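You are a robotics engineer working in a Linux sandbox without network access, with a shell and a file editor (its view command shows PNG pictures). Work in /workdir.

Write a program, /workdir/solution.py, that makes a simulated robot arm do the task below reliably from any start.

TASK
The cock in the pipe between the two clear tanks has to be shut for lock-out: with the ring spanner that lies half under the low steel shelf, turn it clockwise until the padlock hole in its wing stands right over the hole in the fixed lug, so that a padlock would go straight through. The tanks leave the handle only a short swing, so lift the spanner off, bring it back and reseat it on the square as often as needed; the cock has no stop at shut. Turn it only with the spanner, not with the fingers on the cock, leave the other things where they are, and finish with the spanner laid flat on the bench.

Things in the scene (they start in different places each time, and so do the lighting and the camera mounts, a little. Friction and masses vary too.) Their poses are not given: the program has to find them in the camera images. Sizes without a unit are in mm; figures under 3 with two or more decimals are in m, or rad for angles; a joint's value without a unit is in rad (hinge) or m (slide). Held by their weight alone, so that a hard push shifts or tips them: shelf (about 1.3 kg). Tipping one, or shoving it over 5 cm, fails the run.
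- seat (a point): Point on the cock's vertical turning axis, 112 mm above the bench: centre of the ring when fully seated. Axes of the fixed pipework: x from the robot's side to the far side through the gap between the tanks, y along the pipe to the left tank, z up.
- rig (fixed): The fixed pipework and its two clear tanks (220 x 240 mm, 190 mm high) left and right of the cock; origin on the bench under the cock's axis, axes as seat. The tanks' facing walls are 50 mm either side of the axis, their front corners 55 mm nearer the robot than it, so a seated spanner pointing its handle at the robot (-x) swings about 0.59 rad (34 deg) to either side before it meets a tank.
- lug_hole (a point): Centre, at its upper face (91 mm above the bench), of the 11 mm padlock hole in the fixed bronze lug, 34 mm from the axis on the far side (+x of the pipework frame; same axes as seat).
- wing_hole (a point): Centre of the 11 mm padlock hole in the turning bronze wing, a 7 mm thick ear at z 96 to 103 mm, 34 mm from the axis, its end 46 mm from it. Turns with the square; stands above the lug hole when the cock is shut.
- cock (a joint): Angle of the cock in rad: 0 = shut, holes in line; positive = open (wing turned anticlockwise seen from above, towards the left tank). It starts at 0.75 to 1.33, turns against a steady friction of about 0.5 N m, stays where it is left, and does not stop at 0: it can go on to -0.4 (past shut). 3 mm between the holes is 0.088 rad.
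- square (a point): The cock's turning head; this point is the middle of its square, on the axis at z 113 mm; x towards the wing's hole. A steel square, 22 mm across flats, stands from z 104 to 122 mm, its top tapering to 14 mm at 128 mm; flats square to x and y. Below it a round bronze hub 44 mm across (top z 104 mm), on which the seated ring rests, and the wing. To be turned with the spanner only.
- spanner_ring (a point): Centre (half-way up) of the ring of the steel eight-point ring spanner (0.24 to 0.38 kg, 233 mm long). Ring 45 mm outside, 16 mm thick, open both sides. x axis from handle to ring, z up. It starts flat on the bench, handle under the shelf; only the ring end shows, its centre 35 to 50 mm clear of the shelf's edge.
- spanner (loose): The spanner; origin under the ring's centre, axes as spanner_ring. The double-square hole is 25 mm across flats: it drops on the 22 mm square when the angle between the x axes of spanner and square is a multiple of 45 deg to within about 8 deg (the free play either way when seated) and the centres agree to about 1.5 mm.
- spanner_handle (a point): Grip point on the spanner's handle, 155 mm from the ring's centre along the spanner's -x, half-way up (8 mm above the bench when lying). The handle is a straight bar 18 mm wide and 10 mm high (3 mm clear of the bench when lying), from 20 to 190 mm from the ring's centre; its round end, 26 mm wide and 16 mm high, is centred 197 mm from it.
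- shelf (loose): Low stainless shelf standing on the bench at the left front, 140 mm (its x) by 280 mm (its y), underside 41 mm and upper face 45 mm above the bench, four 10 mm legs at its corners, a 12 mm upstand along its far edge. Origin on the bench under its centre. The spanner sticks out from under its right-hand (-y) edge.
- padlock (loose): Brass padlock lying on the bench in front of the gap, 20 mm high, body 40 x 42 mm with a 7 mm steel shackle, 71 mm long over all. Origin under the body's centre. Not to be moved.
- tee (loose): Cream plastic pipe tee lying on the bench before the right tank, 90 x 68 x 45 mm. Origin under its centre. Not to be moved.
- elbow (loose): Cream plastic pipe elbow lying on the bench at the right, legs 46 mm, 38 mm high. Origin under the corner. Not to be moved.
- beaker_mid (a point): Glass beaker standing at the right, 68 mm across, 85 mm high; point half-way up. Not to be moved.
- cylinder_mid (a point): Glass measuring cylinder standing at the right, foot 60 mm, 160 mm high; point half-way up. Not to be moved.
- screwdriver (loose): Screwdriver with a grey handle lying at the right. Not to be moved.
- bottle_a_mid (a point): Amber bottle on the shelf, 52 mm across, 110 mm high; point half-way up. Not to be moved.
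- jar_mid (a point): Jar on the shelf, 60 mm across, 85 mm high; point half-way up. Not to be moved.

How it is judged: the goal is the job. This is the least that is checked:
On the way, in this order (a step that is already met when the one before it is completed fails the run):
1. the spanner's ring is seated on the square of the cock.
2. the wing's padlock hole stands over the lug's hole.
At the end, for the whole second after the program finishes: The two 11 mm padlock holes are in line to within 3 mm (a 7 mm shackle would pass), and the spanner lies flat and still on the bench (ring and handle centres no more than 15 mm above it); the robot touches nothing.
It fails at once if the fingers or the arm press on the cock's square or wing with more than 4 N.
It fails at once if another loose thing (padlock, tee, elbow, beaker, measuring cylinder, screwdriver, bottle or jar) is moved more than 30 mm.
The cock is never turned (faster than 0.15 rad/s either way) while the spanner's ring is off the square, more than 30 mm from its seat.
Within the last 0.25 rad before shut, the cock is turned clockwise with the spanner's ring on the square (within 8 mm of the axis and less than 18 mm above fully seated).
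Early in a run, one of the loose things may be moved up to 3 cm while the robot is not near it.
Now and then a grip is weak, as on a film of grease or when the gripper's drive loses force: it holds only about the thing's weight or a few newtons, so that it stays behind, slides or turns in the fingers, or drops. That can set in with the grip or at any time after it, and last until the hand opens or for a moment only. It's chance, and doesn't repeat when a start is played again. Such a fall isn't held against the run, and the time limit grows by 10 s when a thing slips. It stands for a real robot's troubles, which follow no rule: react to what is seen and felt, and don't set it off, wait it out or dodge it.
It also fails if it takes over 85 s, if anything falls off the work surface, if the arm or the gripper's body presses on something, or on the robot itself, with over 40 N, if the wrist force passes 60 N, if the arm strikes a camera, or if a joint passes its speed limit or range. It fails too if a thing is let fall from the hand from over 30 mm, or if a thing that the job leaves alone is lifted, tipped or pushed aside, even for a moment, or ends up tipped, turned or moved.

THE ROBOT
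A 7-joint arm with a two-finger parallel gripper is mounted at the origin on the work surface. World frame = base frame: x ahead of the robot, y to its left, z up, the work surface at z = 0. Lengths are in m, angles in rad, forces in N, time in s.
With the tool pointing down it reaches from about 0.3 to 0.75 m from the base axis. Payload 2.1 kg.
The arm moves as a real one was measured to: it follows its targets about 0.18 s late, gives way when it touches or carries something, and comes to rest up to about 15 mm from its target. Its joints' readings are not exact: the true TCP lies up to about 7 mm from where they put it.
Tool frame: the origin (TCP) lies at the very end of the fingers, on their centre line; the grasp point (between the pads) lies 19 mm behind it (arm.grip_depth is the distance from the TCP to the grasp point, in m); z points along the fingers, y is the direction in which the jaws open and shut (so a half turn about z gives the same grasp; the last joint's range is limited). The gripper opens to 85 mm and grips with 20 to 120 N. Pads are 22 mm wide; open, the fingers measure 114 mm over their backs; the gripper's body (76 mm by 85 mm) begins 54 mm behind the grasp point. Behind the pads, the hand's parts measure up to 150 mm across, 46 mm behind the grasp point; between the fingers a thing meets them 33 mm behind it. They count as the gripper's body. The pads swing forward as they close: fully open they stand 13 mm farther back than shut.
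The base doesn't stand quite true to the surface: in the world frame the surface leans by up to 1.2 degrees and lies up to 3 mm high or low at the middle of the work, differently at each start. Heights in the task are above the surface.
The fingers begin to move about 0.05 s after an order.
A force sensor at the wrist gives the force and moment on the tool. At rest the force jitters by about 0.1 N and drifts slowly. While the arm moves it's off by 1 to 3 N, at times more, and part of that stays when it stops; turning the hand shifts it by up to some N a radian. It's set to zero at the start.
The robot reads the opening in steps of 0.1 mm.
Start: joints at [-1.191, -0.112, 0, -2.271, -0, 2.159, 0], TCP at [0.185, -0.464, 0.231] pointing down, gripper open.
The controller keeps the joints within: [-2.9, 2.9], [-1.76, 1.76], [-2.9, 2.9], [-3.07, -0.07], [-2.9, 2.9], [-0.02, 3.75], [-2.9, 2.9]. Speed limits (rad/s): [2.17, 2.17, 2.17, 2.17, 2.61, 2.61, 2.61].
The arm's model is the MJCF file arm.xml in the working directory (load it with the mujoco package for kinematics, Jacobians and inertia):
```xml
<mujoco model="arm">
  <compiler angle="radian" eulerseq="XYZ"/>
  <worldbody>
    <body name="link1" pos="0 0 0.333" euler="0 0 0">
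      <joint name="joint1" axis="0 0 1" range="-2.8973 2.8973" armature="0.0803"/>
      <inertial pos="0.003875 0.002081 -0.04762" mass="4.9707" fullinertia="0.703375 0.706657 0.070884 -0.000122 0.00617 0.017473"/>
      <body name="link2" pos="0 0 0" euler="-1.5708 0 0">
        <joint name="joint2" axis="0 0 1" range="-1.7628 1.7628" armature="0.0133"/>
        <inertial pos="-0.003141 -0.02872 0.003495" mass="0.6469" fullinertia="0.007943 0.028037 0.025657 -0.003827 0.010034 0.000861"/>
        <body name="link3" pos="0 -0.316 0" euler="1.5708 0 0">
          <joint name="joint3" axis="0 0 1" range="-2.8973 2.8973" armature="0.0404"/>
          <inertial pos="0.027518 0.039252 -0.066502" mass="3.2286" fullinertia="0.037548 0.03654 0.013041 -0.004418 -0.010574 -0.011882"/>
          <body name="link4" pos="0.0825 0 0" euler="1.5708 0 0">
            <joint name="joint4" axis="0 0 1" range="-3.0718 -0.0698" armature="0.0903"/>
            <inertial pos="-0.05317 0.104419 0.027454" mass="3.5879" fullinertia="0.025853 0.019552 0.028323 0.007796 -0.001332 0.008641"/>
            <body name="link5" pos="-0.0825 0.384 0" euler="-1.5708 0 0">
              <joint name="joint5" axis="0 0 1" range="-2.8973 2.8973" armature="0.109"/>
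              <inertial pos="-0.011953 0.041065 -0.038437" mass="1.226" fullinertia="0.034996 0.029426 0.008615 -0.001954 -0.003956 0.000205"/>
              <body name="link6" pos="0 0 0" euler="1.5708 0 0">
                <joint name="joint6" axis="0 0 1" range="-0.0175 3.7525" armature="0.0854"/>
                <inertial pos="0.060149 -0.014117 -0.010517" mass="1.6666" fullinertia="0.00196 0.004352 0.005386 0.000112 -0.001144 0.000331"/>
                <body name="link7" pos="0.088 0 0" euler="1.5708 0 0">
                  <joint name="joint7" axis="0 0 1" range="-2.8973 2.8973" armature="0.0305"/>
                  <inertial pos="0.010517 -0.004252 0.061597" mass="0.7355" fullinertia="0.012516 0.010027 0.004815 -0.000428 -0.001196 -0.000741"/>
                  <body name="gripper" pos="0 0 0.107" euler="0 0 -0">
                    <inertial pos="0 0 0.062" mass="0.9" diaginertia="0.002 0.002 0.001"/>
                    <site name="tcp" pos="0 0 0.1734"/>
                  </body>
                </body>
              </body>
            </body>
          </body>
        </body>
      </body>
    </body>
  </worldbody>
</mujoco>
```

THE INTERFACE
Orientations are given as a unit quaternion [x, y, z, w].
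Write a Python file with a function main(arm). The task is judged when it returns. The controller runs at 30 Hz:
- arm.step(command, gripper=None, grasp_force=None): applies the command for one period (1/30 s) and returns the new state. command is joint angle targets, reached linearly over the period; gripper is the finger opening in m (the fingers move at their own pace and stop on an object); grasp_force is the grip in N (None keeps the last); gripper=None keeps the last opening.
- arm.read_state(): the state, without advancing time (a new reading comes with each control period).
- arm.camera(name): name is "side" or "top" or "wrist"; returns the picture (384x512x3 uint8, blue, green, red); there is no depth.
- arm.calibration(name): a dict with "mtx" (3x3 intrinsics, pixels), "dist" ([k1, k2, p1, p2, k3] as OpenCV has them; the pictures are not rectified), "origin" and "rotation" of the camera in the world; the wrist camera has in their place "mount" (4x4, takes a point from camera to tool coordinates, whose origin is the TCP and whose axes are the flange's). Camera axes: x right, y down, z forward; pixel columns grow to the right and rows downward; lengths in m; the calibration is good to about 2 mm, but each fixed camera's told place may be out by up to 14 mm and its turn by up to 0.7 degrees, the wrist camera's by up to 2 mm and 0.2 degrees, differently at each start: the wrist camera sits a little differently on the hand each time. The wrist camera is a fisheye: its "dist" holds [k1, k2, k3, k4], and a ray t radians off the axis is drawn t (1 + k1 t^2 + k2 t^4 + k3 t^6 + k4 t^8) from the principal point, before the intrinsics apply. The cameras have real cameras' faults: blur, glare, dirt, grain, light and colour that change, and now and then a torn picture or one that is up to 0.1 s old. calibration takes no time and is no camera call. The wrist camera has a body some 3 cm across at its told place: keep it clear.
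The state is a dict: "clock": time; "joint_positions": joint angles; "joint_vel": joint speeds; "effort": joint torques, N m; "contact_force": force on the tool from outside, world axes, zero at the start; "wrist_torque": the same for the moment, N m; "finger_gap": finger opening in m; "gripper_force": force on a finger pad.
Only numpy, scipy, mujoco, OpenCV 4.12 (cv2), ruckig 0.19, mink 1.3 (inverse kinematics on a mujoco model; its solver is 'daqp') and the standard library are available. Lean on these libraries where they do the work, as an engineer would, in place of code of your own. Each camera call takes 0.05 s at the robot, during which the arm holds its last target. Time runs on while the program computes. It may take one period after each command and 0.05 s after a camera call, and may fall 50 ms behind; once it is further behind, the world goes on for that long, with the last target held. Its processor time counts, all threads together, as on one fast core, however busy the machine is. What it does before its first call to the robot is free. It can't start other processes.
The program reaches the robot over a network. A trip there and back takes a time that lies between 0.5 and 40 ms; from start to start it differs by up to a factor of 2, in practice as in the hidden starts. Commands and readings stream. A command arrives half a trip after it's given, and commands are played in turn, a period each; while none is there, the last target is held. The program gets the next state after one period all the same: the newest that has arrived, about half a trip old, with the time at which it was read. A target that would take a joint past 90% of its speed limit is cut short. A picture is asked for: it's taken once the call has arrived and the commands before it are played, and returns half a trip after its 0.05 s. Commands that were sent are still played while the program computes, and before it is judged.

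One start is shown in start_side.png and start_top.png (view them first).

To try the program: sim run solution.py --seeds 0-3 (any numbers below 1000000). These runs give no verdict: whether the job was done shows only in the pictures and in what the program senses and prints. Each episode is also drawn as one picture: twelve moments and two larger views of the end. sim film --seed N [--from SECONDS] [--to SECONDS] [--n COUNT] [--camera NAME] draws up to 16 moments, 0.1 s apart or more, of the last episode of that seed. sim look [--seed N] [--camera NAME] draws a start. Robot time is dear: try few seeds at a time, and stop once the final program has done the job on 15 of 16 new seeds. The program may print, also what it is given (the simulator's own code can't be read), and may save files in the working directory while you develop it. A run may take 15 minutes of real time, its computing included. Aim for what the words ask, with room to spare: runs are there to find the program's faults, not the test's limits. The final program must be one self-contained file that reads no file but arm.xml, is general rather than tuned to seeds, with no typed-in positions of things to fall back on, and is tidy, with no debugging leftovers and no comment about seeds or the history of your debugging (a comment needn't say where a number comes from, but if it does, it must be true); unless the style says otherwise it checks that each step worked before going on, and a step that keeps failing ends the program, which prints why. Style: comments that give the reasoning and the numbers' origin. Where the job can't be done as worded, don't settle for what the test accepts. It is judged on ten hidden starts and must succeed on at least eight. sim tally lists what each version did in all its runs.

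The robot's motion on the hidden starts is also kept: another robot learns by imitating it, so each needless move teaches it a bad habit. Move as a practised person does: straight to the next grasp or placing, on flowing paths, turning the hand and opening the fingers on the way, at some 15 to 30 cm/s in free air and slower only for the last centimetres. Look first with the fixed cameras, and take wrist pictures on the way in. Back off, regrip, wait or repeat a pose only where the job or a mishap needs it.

View /workdir/start_side.png

View /workdir/start_top.png

```bash
cd /workdir; ls -la; sim --help; sim run --help; sim look --help; sim film --help; nproc; python -V
```

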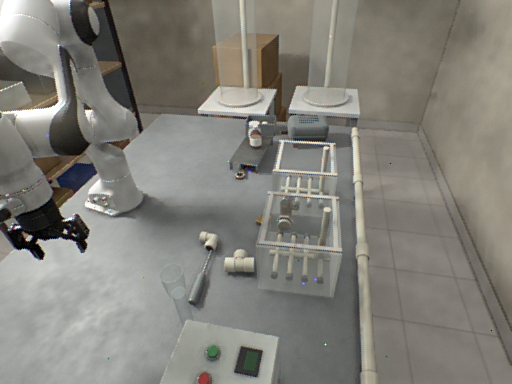

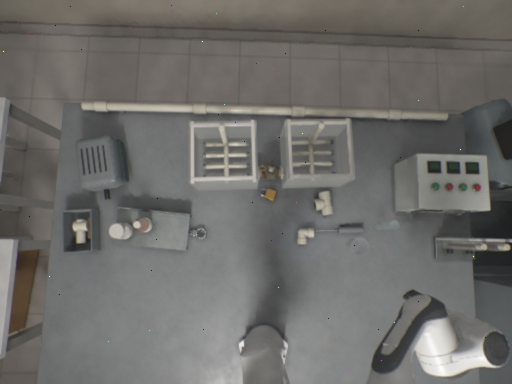

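```text
total 476
drwxr-xr-x  3 agent agent   4096 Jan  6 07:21 .
drwxr-xr-x 23 root  root    4096 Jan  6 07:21 ..
-rw-r--r--  1 agent agent   2536 Jan  1  1970 arm.xml
drwxr-xr-x  2 agent agent   4096 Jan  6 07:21 pics
-rw-r--r--  1 agent agent 265675 Jan  1  1970 start_side.png
-rw-r--r--  1 agent agent 202306 Jan  1  1970 start_top.png
usage: sim [-h] {run,look,film,tally} ...

positional arguments:
  {run,look,film,tally}

options:
  -h, --help            show this help message and exit
usage: sim run [-h] [--seeds SEEDS] [--film] program

positional arguments:
  program

options:
  -h, --help     show this help message and exit
  --seeds SEEDS
  --film
usage: sim look [-h] [--seed SEED] [--camera CAMERA]

options:
  -h, --help       show this help message and exit
  --seed SEED
  --camera CAMERA
usage: sim film [-h] [--seed SEED] [--from START] [--to STOP] [--n N]
                [--camera CAMERA]

options:
  -h, --help       show this help message and exit
  --seed SEED
  --from START
  --to STOP
  --n N
  --camera CAMERA
4
Python 3.13.15
```

```bash
cd /workdir; ls pics; sim look --seed 1 --camera top; sim look --seed 1 --camera wrist; sim look --seed 2; ls pics
mkdir -p dev data
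cat > dev/probe0.py <<'E'
import numpy as np, cv2, pickle, time
def main(arm):
    d={}
    for n in ('top','side','wrist'):
        d[n]=(arm.calibration(n),[arm.camera(n) for _ in range(3)])
        print(n,arm.calibration(n))
    print(arm.read_state(), arm.grip_depth, [a for a in dir(arm) if not a.startswith('_')])
    pickle.dump(d,open('data/p0_%d.pkl'%(time.time()*1000),'wb'))
E
sim run dev/probe0.py --seeds 0-7; ls data pics
```

```text
picture: /workdir/pics/look_1.png
picture: /workdir/pics/look_2.png
picture: /workdir/pics/look_3.png
look_1.png
look_2.png
look_3.png
seed 0: ran (1.79 s)
  peaks (forces smoothed over 0.04 s; joint_speed as a share of its limit): {'wrist_N': 0.06, 'joint_speed': 0.0}
  printed:
    top {'mtx': array([[313.576,   0.   , 259.348],
           [  0.   , 313.208, 194.332],
           [  0.   ,   0.   ,   1.   ]]), 'dist': array([-5.293e-02,  5.821e-02,  7.000e-05,  2.400e-04, -1.911e-02]), 'origin': array([0.43064255, 0.02058169, 1.2314094 ]), 'rotation': array([-0.70118383,  0.71076602, -0.03640165,  0.04275302])}
    side {'mtx': array([[313.32 ,   0.   , 261.556],
           [  0.   , 312.928, 193.364],
           [  0.   ,   0.   ,   1.   ]]), 'dist': array([-0.05285,  0.06207,  0.00023,  0.00036, -0.02104]), 'origin': array([ 0.75049465, -0.86443962,  0.76368497]), 'rotation': array([ 0.88569929,  0.09947147, -0.04785067, -0.45094624])}
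    wrist {'mtx': array([[212.116,   0.   , 252.668],
           [  0.   , 212.38 , 190.9  ],
           [  0.   ,   0.   ,   1.   ]]), 'dist': array([-1.84e-02, -1.22e-03, -1.33e-03,  4.00e-05]), 'mount': array([[ 8.06109683e-04,  9.62409694e-01,  2.71600684e-01,
            -6.82186951e-02],
           [-9.99999671e-01,  7.99583346e-04,  1.34692795e-04,
            -1.99099126e-02],
           [-8.75377316e-05, -2.71600703e-01,  9.62410022e-01,
            -1.41976510e-01],
           [ 0.00000000e+00,  0.00000000e+00,  0.00000000e+00,
             1.00000000e+00]])}
    {'clock': 0.4917, 'joint_positions': array([-1.19100552e+00, -1.12565567e-01,  6.68840626e-05, -2.27000855e+00,
            5.29217447e-06,  2.15911032e+00, -2.84202903e-06]), 'joint_vel': array([-1.80394234e-03, -7.28705087e-04,  1.65058027e-03, -2.62980252e-03,
           -1.94973298e-03,  5.84970307e-04,  2.56350992e-05]), 'effort': array([ -0.11877844, -25.60253476,  -0.22405862,  22.37258987,
             0.65751129,   2.41407897,   0.16207763]), 'contact_force': array([-0.02902084,  0.03853038, -0.08581513]), 'wrist_torque': array([-0.00476631, -0.00736677,  0.00332206]), 'gripper_force': 0.0, 'finger_gap': 0.085422} 0.0187 ['IKError', 'calibration', 'camera', 'grip_depth', 'read_state', 'step']
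seed 1: ran (1.78 s)
  peaks (forces smoothed over 0.04 s; joint_speed as a share of its limit): {'wrist_N': 0.06, 'joint_speed': 0.0}
  printed:
    top {'mtx': array([[313.576,   0.   , 259.348],
           [  0.   , 313.208, 194.332],
           [  0.   ,   0.   ,   1.   ]]), 'dist': array([-5.293e-02,  5.821e-02,  7.000e-05,  2.400e-04, -1.911e-02]), 'origin': array([0.42343478, 0.04924719, 1.24565163]), 'rotation': array([-0.69891969,  0.71323626, -0.03529779,  0.03948891])}
    side {'mtx': array([[313.32 ,   0.   , 261.556],
           [  0.   , 312.928, 193.364],
           [  0.   ,   0.   ,   1.   ]]), 'dist': array([-0.05285,  0.06207,  0.00023,  0.00036, -0.02104]), 'origin': array([ 0.76302962, -0.84152312,  0.78386783]), 'rotation': array([ 0.8936408 ,  0.07859968, -0.06222854, -0.43744237])}
    wrist {'mtx': array([[212.116,   0.   , 252.668],
           [  0.   , 212.38 , 190.9  ],
           [  0.   ,   0.   ,   1.   ]]), 'dist': array([-1.84e-02, -1.22e-03, -1.33e-03,  4.00e-05]), 'mount': array([[ 8.06109683e-04,  9.62409694e-01,  2.71600684e-01,
            -6.82187886e-02],
           [-9.99999671e-01,  7.99583346e-04,  1.34692795e-04,
            -1.99086481e-02],
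           [-8.75377316e-05, -2.71600703e-01,  9.62410022e-01,
            -1.41975006e-01],
           [ 0.00000000e+00,  0.00000000e+00,  0.00000000e+00,
             1.00000000e+00]])}
    {'clock': 0.4833, 'joint_positions': array([-1.19100268e+00, -1.12574244e-01,  2.90382403e-06, -2.27000716e+00,
           -6.85515325e-06,  2.15910446e+00,  3.36774245e-07]), 'joint_vel': array([-0.00261059, -0.00251433, -0.0003926 , -0.00041444,  0.00121979,
           -0.00291316,  0.00102516]), 'effort': array([  0.43865179, -25.75255505,   0.31172241,  22.29119257,
             0.52723529,   2.44791554,   0.1368401 ]), 'contact_force': array([ 0.0345091 , -0.09025437, -0.0146698 ]), 'wrist_torque': array([-0.00580775,  0.00657737,  0.00281077]), 'gripper_force': 0.0, 'finger_gap': 0.085422} 0.0187 ['IKError', 'calibration', 'camera', 'grip_depth', 'read_state', 'step']
seed 2: ran (1.8 s)
  peaks (forces smoothed over 0.04 s; joint_speed as a share of its limit): {'wrist_N': 0.08, 'joint_speed': 0.0}
  printed:
    top {'mtx': array([[313.576,   0.   , 259.348],
           [  0.   , 313.208, 194.332],
           [  0.   ,   0.   ,   1.   ]]), 'dist': array([-5.293e-02,  5.821e-02,  7.000e-05,  2.400e-04, -1.911e-02]), 'origin': array([0.41683666, 0.04356532, 1.25690695]), 'rotation': array([ 0.71059258, -0.70082585,  0.04750647, -0.04055174])}
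    side {'mtx': array([[313.32 ,   0.   , 261.556],
           [  0.   , 312.928, 193.364],
           [  0.   ,   0.   ,   1.   ]]), 'dist': array([-0.05285,  0.06207,  0.00023,  0.00036, -0.02104]), 'origin': array([ 0.74568671, -0.84467336,  0.79755164]), 'rotation': array([ 0.89482959,  0.10109335, -0.03607489, -0.43331137])}
    wrist {'mtx': array([[212.116,   0.   , 252.668],
           [  0.   , 212.38 , 190.9  ],
           [  0.   ,   0.   ,   1.   ]]), 'dist': array([-1.84e-02, -1.22e-03, -1.33e-03,  4.00e-05]), 'mount': array([[ 8.06109683e-04,  9.62409694e-01,  2.71600684e-01,
            -6.82199299e-02],
           [-9.99999671e-01,  7.99583346e-04,  1.34692795e-04,
            -1.99077699e-02],
           [-8.75377316e-05, -2.71600703e-01,  9.62410022e-01,
            -1.41973533e-01],
           [ 0.00000000e+00,  0.00000000e+00,  0.00000000e+00,
             1.00000000e+00]])}
    {'clock': 0.5, 'joint_positions': array([-1.19100228e+00, -1.12564576e-01,  9.62969607e-05, -2.27000852e+00,
            5.37144302e-06,  2.15911615e+00,  1.27956650e-06]), 'joint_vel': array([ 0.00035963,  0.00306353,  0.00151763, -0.00074494, -0.00127611,
            0.00026648, -0.00047718]), 'effort': array([ -0.20461543, -25.59692892,  -0.37438488,  22.29894982,
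             0.54541654,   2.39326627,   0.17888628]), 'contact_force': array([-0.08468674, -0.04974043, -0.07458866]), 'wrist_torque': array([-0.00566919, -0.00706867, -0.00047553]), 'gripper_force': 0.0, 'finger_gap': 0.085422} 0.0187 ['IKError', 'calibration', 'camera', 'grip_depth', 'read_state', 'step']
seed 3: ran (1.81 s)
  peaks (forces smoothed over 0.04 s; joint_speed as a share of its limit): {'wrist_N': 0.1, 'joint_speed': 0.0}
  printed:
    top {'mtx': array([[313.576,   0.   , 259.348],
           [  0.   , 313.208, 194.332],
           [  0.   ,   0.   ,   1.   ]]), 'dist': array([-5.293e-02,  5.821e-02,  7.000e-05,  2.400e-04, -1.911e-02]), 'origin': array([0.40845408, 0.03748914, 1.25216818]), 'rotation': array([ 0.71425747, -0.6978094 ,  0.03431783, -0.04148017])}
    side {'mtx': array([[313.32 ,   0.   , 261.556],
           [  0.   , 312.928, 193.364],
           [  0.   ,   0.   ,   1.   ]]), 'dist': array([-0.05285,  0.06207,  0.00023,  0.00036, -0.02104]), 'origin': array([ 0.71424395, -0.82881059,  0.77171723]), 'rotation': array([ 0.89210938,  0.10259243, -0.0346861 , -0.43864852])}
    wrist {'mtx': array([[212.116,   0.   , 252.668],
           [  0.   , 212.38 , 190.9  ],
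           [  0.   ,   0.   ,   1.   ]]), 'dist': array([-1.84e-02, -1.22e-03, -1.33e-03,  4.00e-05]), 'mount': array([[ 8.06109683e-04,  9.62409694e-01,  2.71600684e-01,
            -6.82194730e-02],
           [-9.99999671e-01,  7.99583346e-04,  1.34692795e-04,
            -1.99093412e-02],
           [-8.75377316e-05, -2.71600703e-01,  9.62410022e-01,
            -1.41975533e-01],
           [ 0.00000000e+00,  0.00000000e+00,  0.00000000e+00,
             1.00000000e+00]])}
    {'clock': 0.5083, 'joint_positions': array([-1.19100183e+00, -1.12583146e-01,  1.80013562e-04, -2.27000477e+00,
           -1.30475263e-06,  2.15910780e+00, -2.58025521e-07]), 'joint_vel': array([-0.00135224,  0.00214801,  0.00152509,  0.00045222, -0.00167336,
            0.00037604,  0.00188417]), 'effort': array([ -0.57330278, -25.91307799,  -0.80067934,  22.260164  ,
             0.61360395,   2.33863153,   0.17621085]), 'contact_force': array([-0.03321166, -0.10584996,  0.10684142]), 'wrist_torque': array([-0.00444202, -0.00044224, -0.00464921]), 'gripper_force': 0.0, 'finger_gap': 0.085422} 0.0187 ['IKError', 'calibration', 'camera', 'grip_depth', 'read_state', 'step']
seed 4: ran (1.79 s)
  peaks (forces smoothed over 0.04 s; joint_speed as a share of its limit): {'wrist_N': 0.06, 'joint_speed': 0.0}
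  printed:
    top {'mtx': array([[313.576,   0.   , 259.348],
           [  0.   , 313.208, 194.332],
           [  0.   ,   0.   ,   1.   ]]), 'dist': array([-5.293e-02,  5.821e-02,  7.000e-05,  2.400e-04, -1.911e-02]), 'origin': array([0.42015512, 0.03801479, 1.24804897]), 'rotation': array([ 0.70801832, -0.70390712,  0.03551109, -0.04431463])}
    side {'mtx': array([[313.32 ,   0.   , 261.556],
           [  0.   , 312.928, 193.364],
           [  0.   ,   0.   ,   1.   ]]), 'dist': array([-0.05285,  0.06207,  0.00023,  0.00036, -0.02104]), 'origin': array([ 0.77473824, -0.86944428,  0.80485061]), 'rotation': array([ 0.88779574,  0.1139932 , -0.06443811, -0.4412165 ])}
    wrist {'mtx': array([[212.116,   0.   , 252.668],
           [  0.   , 212.38 , 190.9  ],
           [  0.   ,   0.   ,   1.   ]]), 'dist': array([-1.84e-02, -1.22e-03, -1.33e-03,  4.00e-05]), 'mount': array([[ 8.06109683e-04,  9.62409694e-01,  2.71600684e-01,
            -6.82182334e-02],
           [-9.99999671e-01,  7.99583346e-04,  1.34692795e-04,
            -1.99083680e-02],
           [-8.75377316e-05, -2.71600703e-01,  9.62410022e-01,
            -1.41974906e-01],
           [ 0.00000000e+00,  0.00000000e+00,  0.00000000e+00,
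             1.00000000e+00]])}
    {'clock': 0.4917, 'joint_positions': array([-1.19099582e+00, -1.12571709e-01, -3.13557396e-06, -2.27001389e+00,
           -2.88981598e-06,  2.15910978e+00,  3.31456371e-07]), 'joint_vel': array([-1.83747298e-03, -2.65724008e-03,  1.58313323e-03, -5.00980252e-03,
            3.39493560e-03, -1.36662736e-03, -7.30565896e-05]), 'effort': array([  0.38638043, -25.87664678,   0.26573557,  22.20536613,
             0.58990059,   2.38994399,   0.13472608]), 'contact_force': array([0.01180784, 0.16558272, 0.15173528]), 'wrist_torque': array([ 0.0044539 ,  0.00022131, -0.00554979]), 'gripper_force': 0.0, 'finger_gap': 0.085422} 0.0187 ['IKError', 'calibration', 'camera', 'grip_depth', 'read_state', 'step']
seed 5: ran (1.81 s)
  peaks (forces smoothed over 0.04 s; joint_speed as a share of its limit): {'wrist_N': 0.07, 'joint_speed': 0.0}
  printed:
    top {'mtx': array([[313.576,   0.   , 259.348],
           [  0.   , 313.208, 194.332],
           [  0.   ,   0.   ,   1.   ]]), 'dist': array([-5.293e-02,  5.821e-02,  7.000e-05,  2.400e-04, -1.911e-02]), 'origin': array([0.41737706, 0.03592285, 1.23273626]), 'rotation': array([-0.6984141 ,  0.71361194, -0.03899661,  0.0381446 ])}
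    side {'mtx': array([[313.32 ,   0.   , 261.556],
           [  0.   , 312.928, 193.364],
           [  0.   ,   0.   ,   1.   ]]), 'dist': array([-0.05285,  0.06207,  0.00023,  0.00036, -0.02104]), 'origin': array([ 0.72893989, -0.86002263,  0.78006465]), 'rotation': array([ 0.88643346,  0.0844454 , -0.05138678, -0.45217706])}
    wrist {'mtx': array([[212.116,   0.   , 252.668],
           [  0.   , 212.38 , 190.9  ],
           [  0.   ,   0.   ,   1.   ]]), 'dist': array([-1.84e-02, -1.22e-03, -1.33e-03,  4.00e-05]), 'mount': array([[ 8.06109683e-04,  9.62409694e-01,  2.71600684e-01,
            -6.82200045e-02],
           [-9.99999671e-01,  7.99583346e-04,  1.34692795e-04,
            -1.99086156e-02],
           [-8.75377316e-05, -2.71600703e-01,  9.62410022e-01,
            -1.41974480e-01],
           [ 0.00000000e+00,  0.00000000e+00,  0.00000000e+00,
             1.00000000e+00]])}
    {'clock': 0.5083, 'joint_positions': array([-1.19100362e+00, -1.12565766e-01,  7.72822586e-05, -2.27000019e+00,
           -7.66598925e-06,  2.15911696e+00,  4.23866720e-06]), 'joint_vel': array([-0.00132334, -0.0009865 ,  0.00050503, -0.00072535,  0.0016273 ,
            0.00023897,  0.00229826]), 'effort': array([ -0.20683223, -25.48218246,  -0.31363567,  22.3910893 ,
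             0.58301236,   2.46481765,   0.18931548]), 'contact_force': array([0.10859069, 0.11317042, 0.0141601 ]), 'wrist_torque': array([ 0.00660738, -0.0101437 ,  0.00725287]), 'gripper_force': 0.0, 'finger_gap': 0.085422} 0.0187 ['IKError', 'calibration', 'camera', 'grip_depth', 'read_state', 'step']
seed 6: ran (1.78 s)
  peaks (forces smoothed over 0.04 s; joint_speed as a share of its limit): {'wrist_N': 0.09, 'joint_speed': 0.0}
  printed:
    top {'mtx': array([[313.576,   0.   , 259.348],
           [  0.   , 313.208, 194.332],
           [  0.   ,   0.   ,   1.   ]]), 'dist': array([-5.293e-02,  5.821e-02,  7.000e-05,  2.400e-04, -1.911e-02]), 'origin': array([0.45827982, 0.02878752, 1.24536388]), 'rotation': array([ 0.71210737, -0.70077252,  0.03111287, -0.02920536])}
    side {'mtx': array([[313.32 ,   0.   , 261.556],
           [  0.   , 312.928, 193.364],
           [  0.   ,   0.   ,   1.   ]]), 'dist': array([-0.05285,  0.06207,  0.00023,  0.00036, -0.02104]), 'origin': array([ 0.75835619, -0.85055766,  0.78706509]), 'rotation': array([ 0.88496082,  0.11377492, -0.04809957, -0.44898334])}
    wrist {'mtx': array([[212.116,   0.   , 252.668],
           [  0.   , 212.38 , 190.9  ],
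           [  0.   ,   0.   ,   1.   ]]), 'dist': array([-1.84e-02, -1.22e-03, -1.33e-03,  4.00e-05]), 'mount': array([[ 8.06109683e-04,  9.62409694e-01,  2.71600684e-01,
            -6.82190052e-02],
           [-9.99999671e-01,  7.99583346e-04,  1.34692795e-04,
            -1.99088710e-02],
           [-8.75377316e-05, -2.71600703e-01,  9.62410022e-01,
            -1.41975176e-01],
           [ 0.00000000e+00,  0.00000000e+00,  0.00000000e+00,
             1.00000000e+00]])}
    {'clock': 0.4833, 'joint_positions': array([-1.19099185e+00, -1.12573438e-01,  6.23827933e-06, -2.27001187e+00,
            3.04457986e-07,  2.15911116e+00,  2.69975806e-06]), 'joint_vel': array([-4.51810443e-05, -2.36824532e-04, -1.04612847e-03,  1.69165635e-03,
           -5.66416978e-04,  1.31103788e-03, -1.33275882e-05]), 'effort': array([  0.27382692, -25.69221459,   0.24808817,  22.29483029,
             0.63329967,   2.41674796,   0.20072323]), 'contact_force': array([-0.1484412 , -0.06871498,  0.03123193]), 'wrist_torque': array([ 0.0051717 , -0.00323905, -0.00256626]), 'gripper_force': 0.0, 'finger_gap': 0.085422} 0.0187 ['IKError', 'calibration', 'camera', 'grip_depth', 'read_state', 'step']
seed 7: ran (1.79 s)
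  peaks (forces smoothed over 0.04 s; joint_speed as a share of its limit): {'wrist_N': 0.09, 'joint_speed': 0.0}
  printed:
    top {'mtx': array([[313.576,   0.   , 259.348],
           [  0.   , 313.208, 194.332],
           [  0.   ,   0.   ,   1.   ]]), 'dist': array([-5.293e-02,  5.821e-02,  7.000e-05,  2.400e-04, -1.911e-02]), 'origin': array([0.38607974, 0.01425799, 1.22932734]), 'rotation': array([ 0.71627253, -0.6940184 ,  0.0392751 , -0.06123384])}
    side {'mtx': array([[313.32 ,   0.   , 261.556],
           [  0.   , 312.928, 193.364],
           [  0.   ,   0.   ,   1.   ]]), 'dist': array([-0.05285,  0.06207,  0.00023,  0.00036, -0.02104]), 'origin': array([ 0.72242749, -0.86852977,  0.78485361]), 'rotation': array([ 0.88993061,  0.0866588 , -0.04992668, -0.4449956 ])}
    wrist {'mtx': array([[212.116,   0.   , 252.668],
           [  0.   , 212.38 , 190.9  ],
           [  0.   ,   0.   ,   1.   ]]), 'dist': array([-1.84e-02, -1.22e-03, -1.33e-03,  4.00e-05]), 'mount': array([[ 8.06109683e-04,  9.62409694e-01,  2.71600684e-01,
            -6.82187454e-02],
           [-9.99999671e-01,  7.99583346e-04,  1.34692795e-04,
            -1.99074819e-02],
           [-8.75377316e-05, -2.71600703e-01,  9.62410022e-01,
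            -1.41973676e-01],
           [ 0.00000000e+00,  0.00000000e+00,  0.00000000e+00,
             1.00000000e+00]])}
    {'clock': 0.4917, 'joint_positions': array([-1.19100449e+00, -1.12561693e-01,  1.44008546e-04, -2.27000325e+00,
            5.05011721e-06,  2.15910662e+00, -6.90446863e-07]), 'joint_vel': array([-2.23799633e-03, -1.88766746e-03,  1.82218244e-03,  2.67285949e-03,
           -1.64766217e-03, -7.07155763e-05,  4.28794339e-04]), 'effort': array([ -0.4050013 , -25.56303223,  -0.54970276,  22.31976691,
             0.58215186,   2.49835354,   0.12491788]), 'contact_force': array([0.03662232, 0.18682759, 0.04416984]), 'wrist_torque': array([-0.00630592, -0.00091127, -0.00782767]), 'gripper_force': 0.0, 'finger_gap': 0.085422} 0.0187 ['IKError', 'calibration', 'camera', 'grip_depth', 'read_state', 'step']
8 run
data:
p0_1799220139396.pkl
p0_1799220139605.pkl
p0_1799220140607.pkl
p0_1799220141197.pkl
p0_1799220151677.pkl
p0_1799220151936.pkl
p0_1799220153974.pkl
p0_1799220155167.pkl

pics:
look_1.png
look_2.png
look_3.png
```

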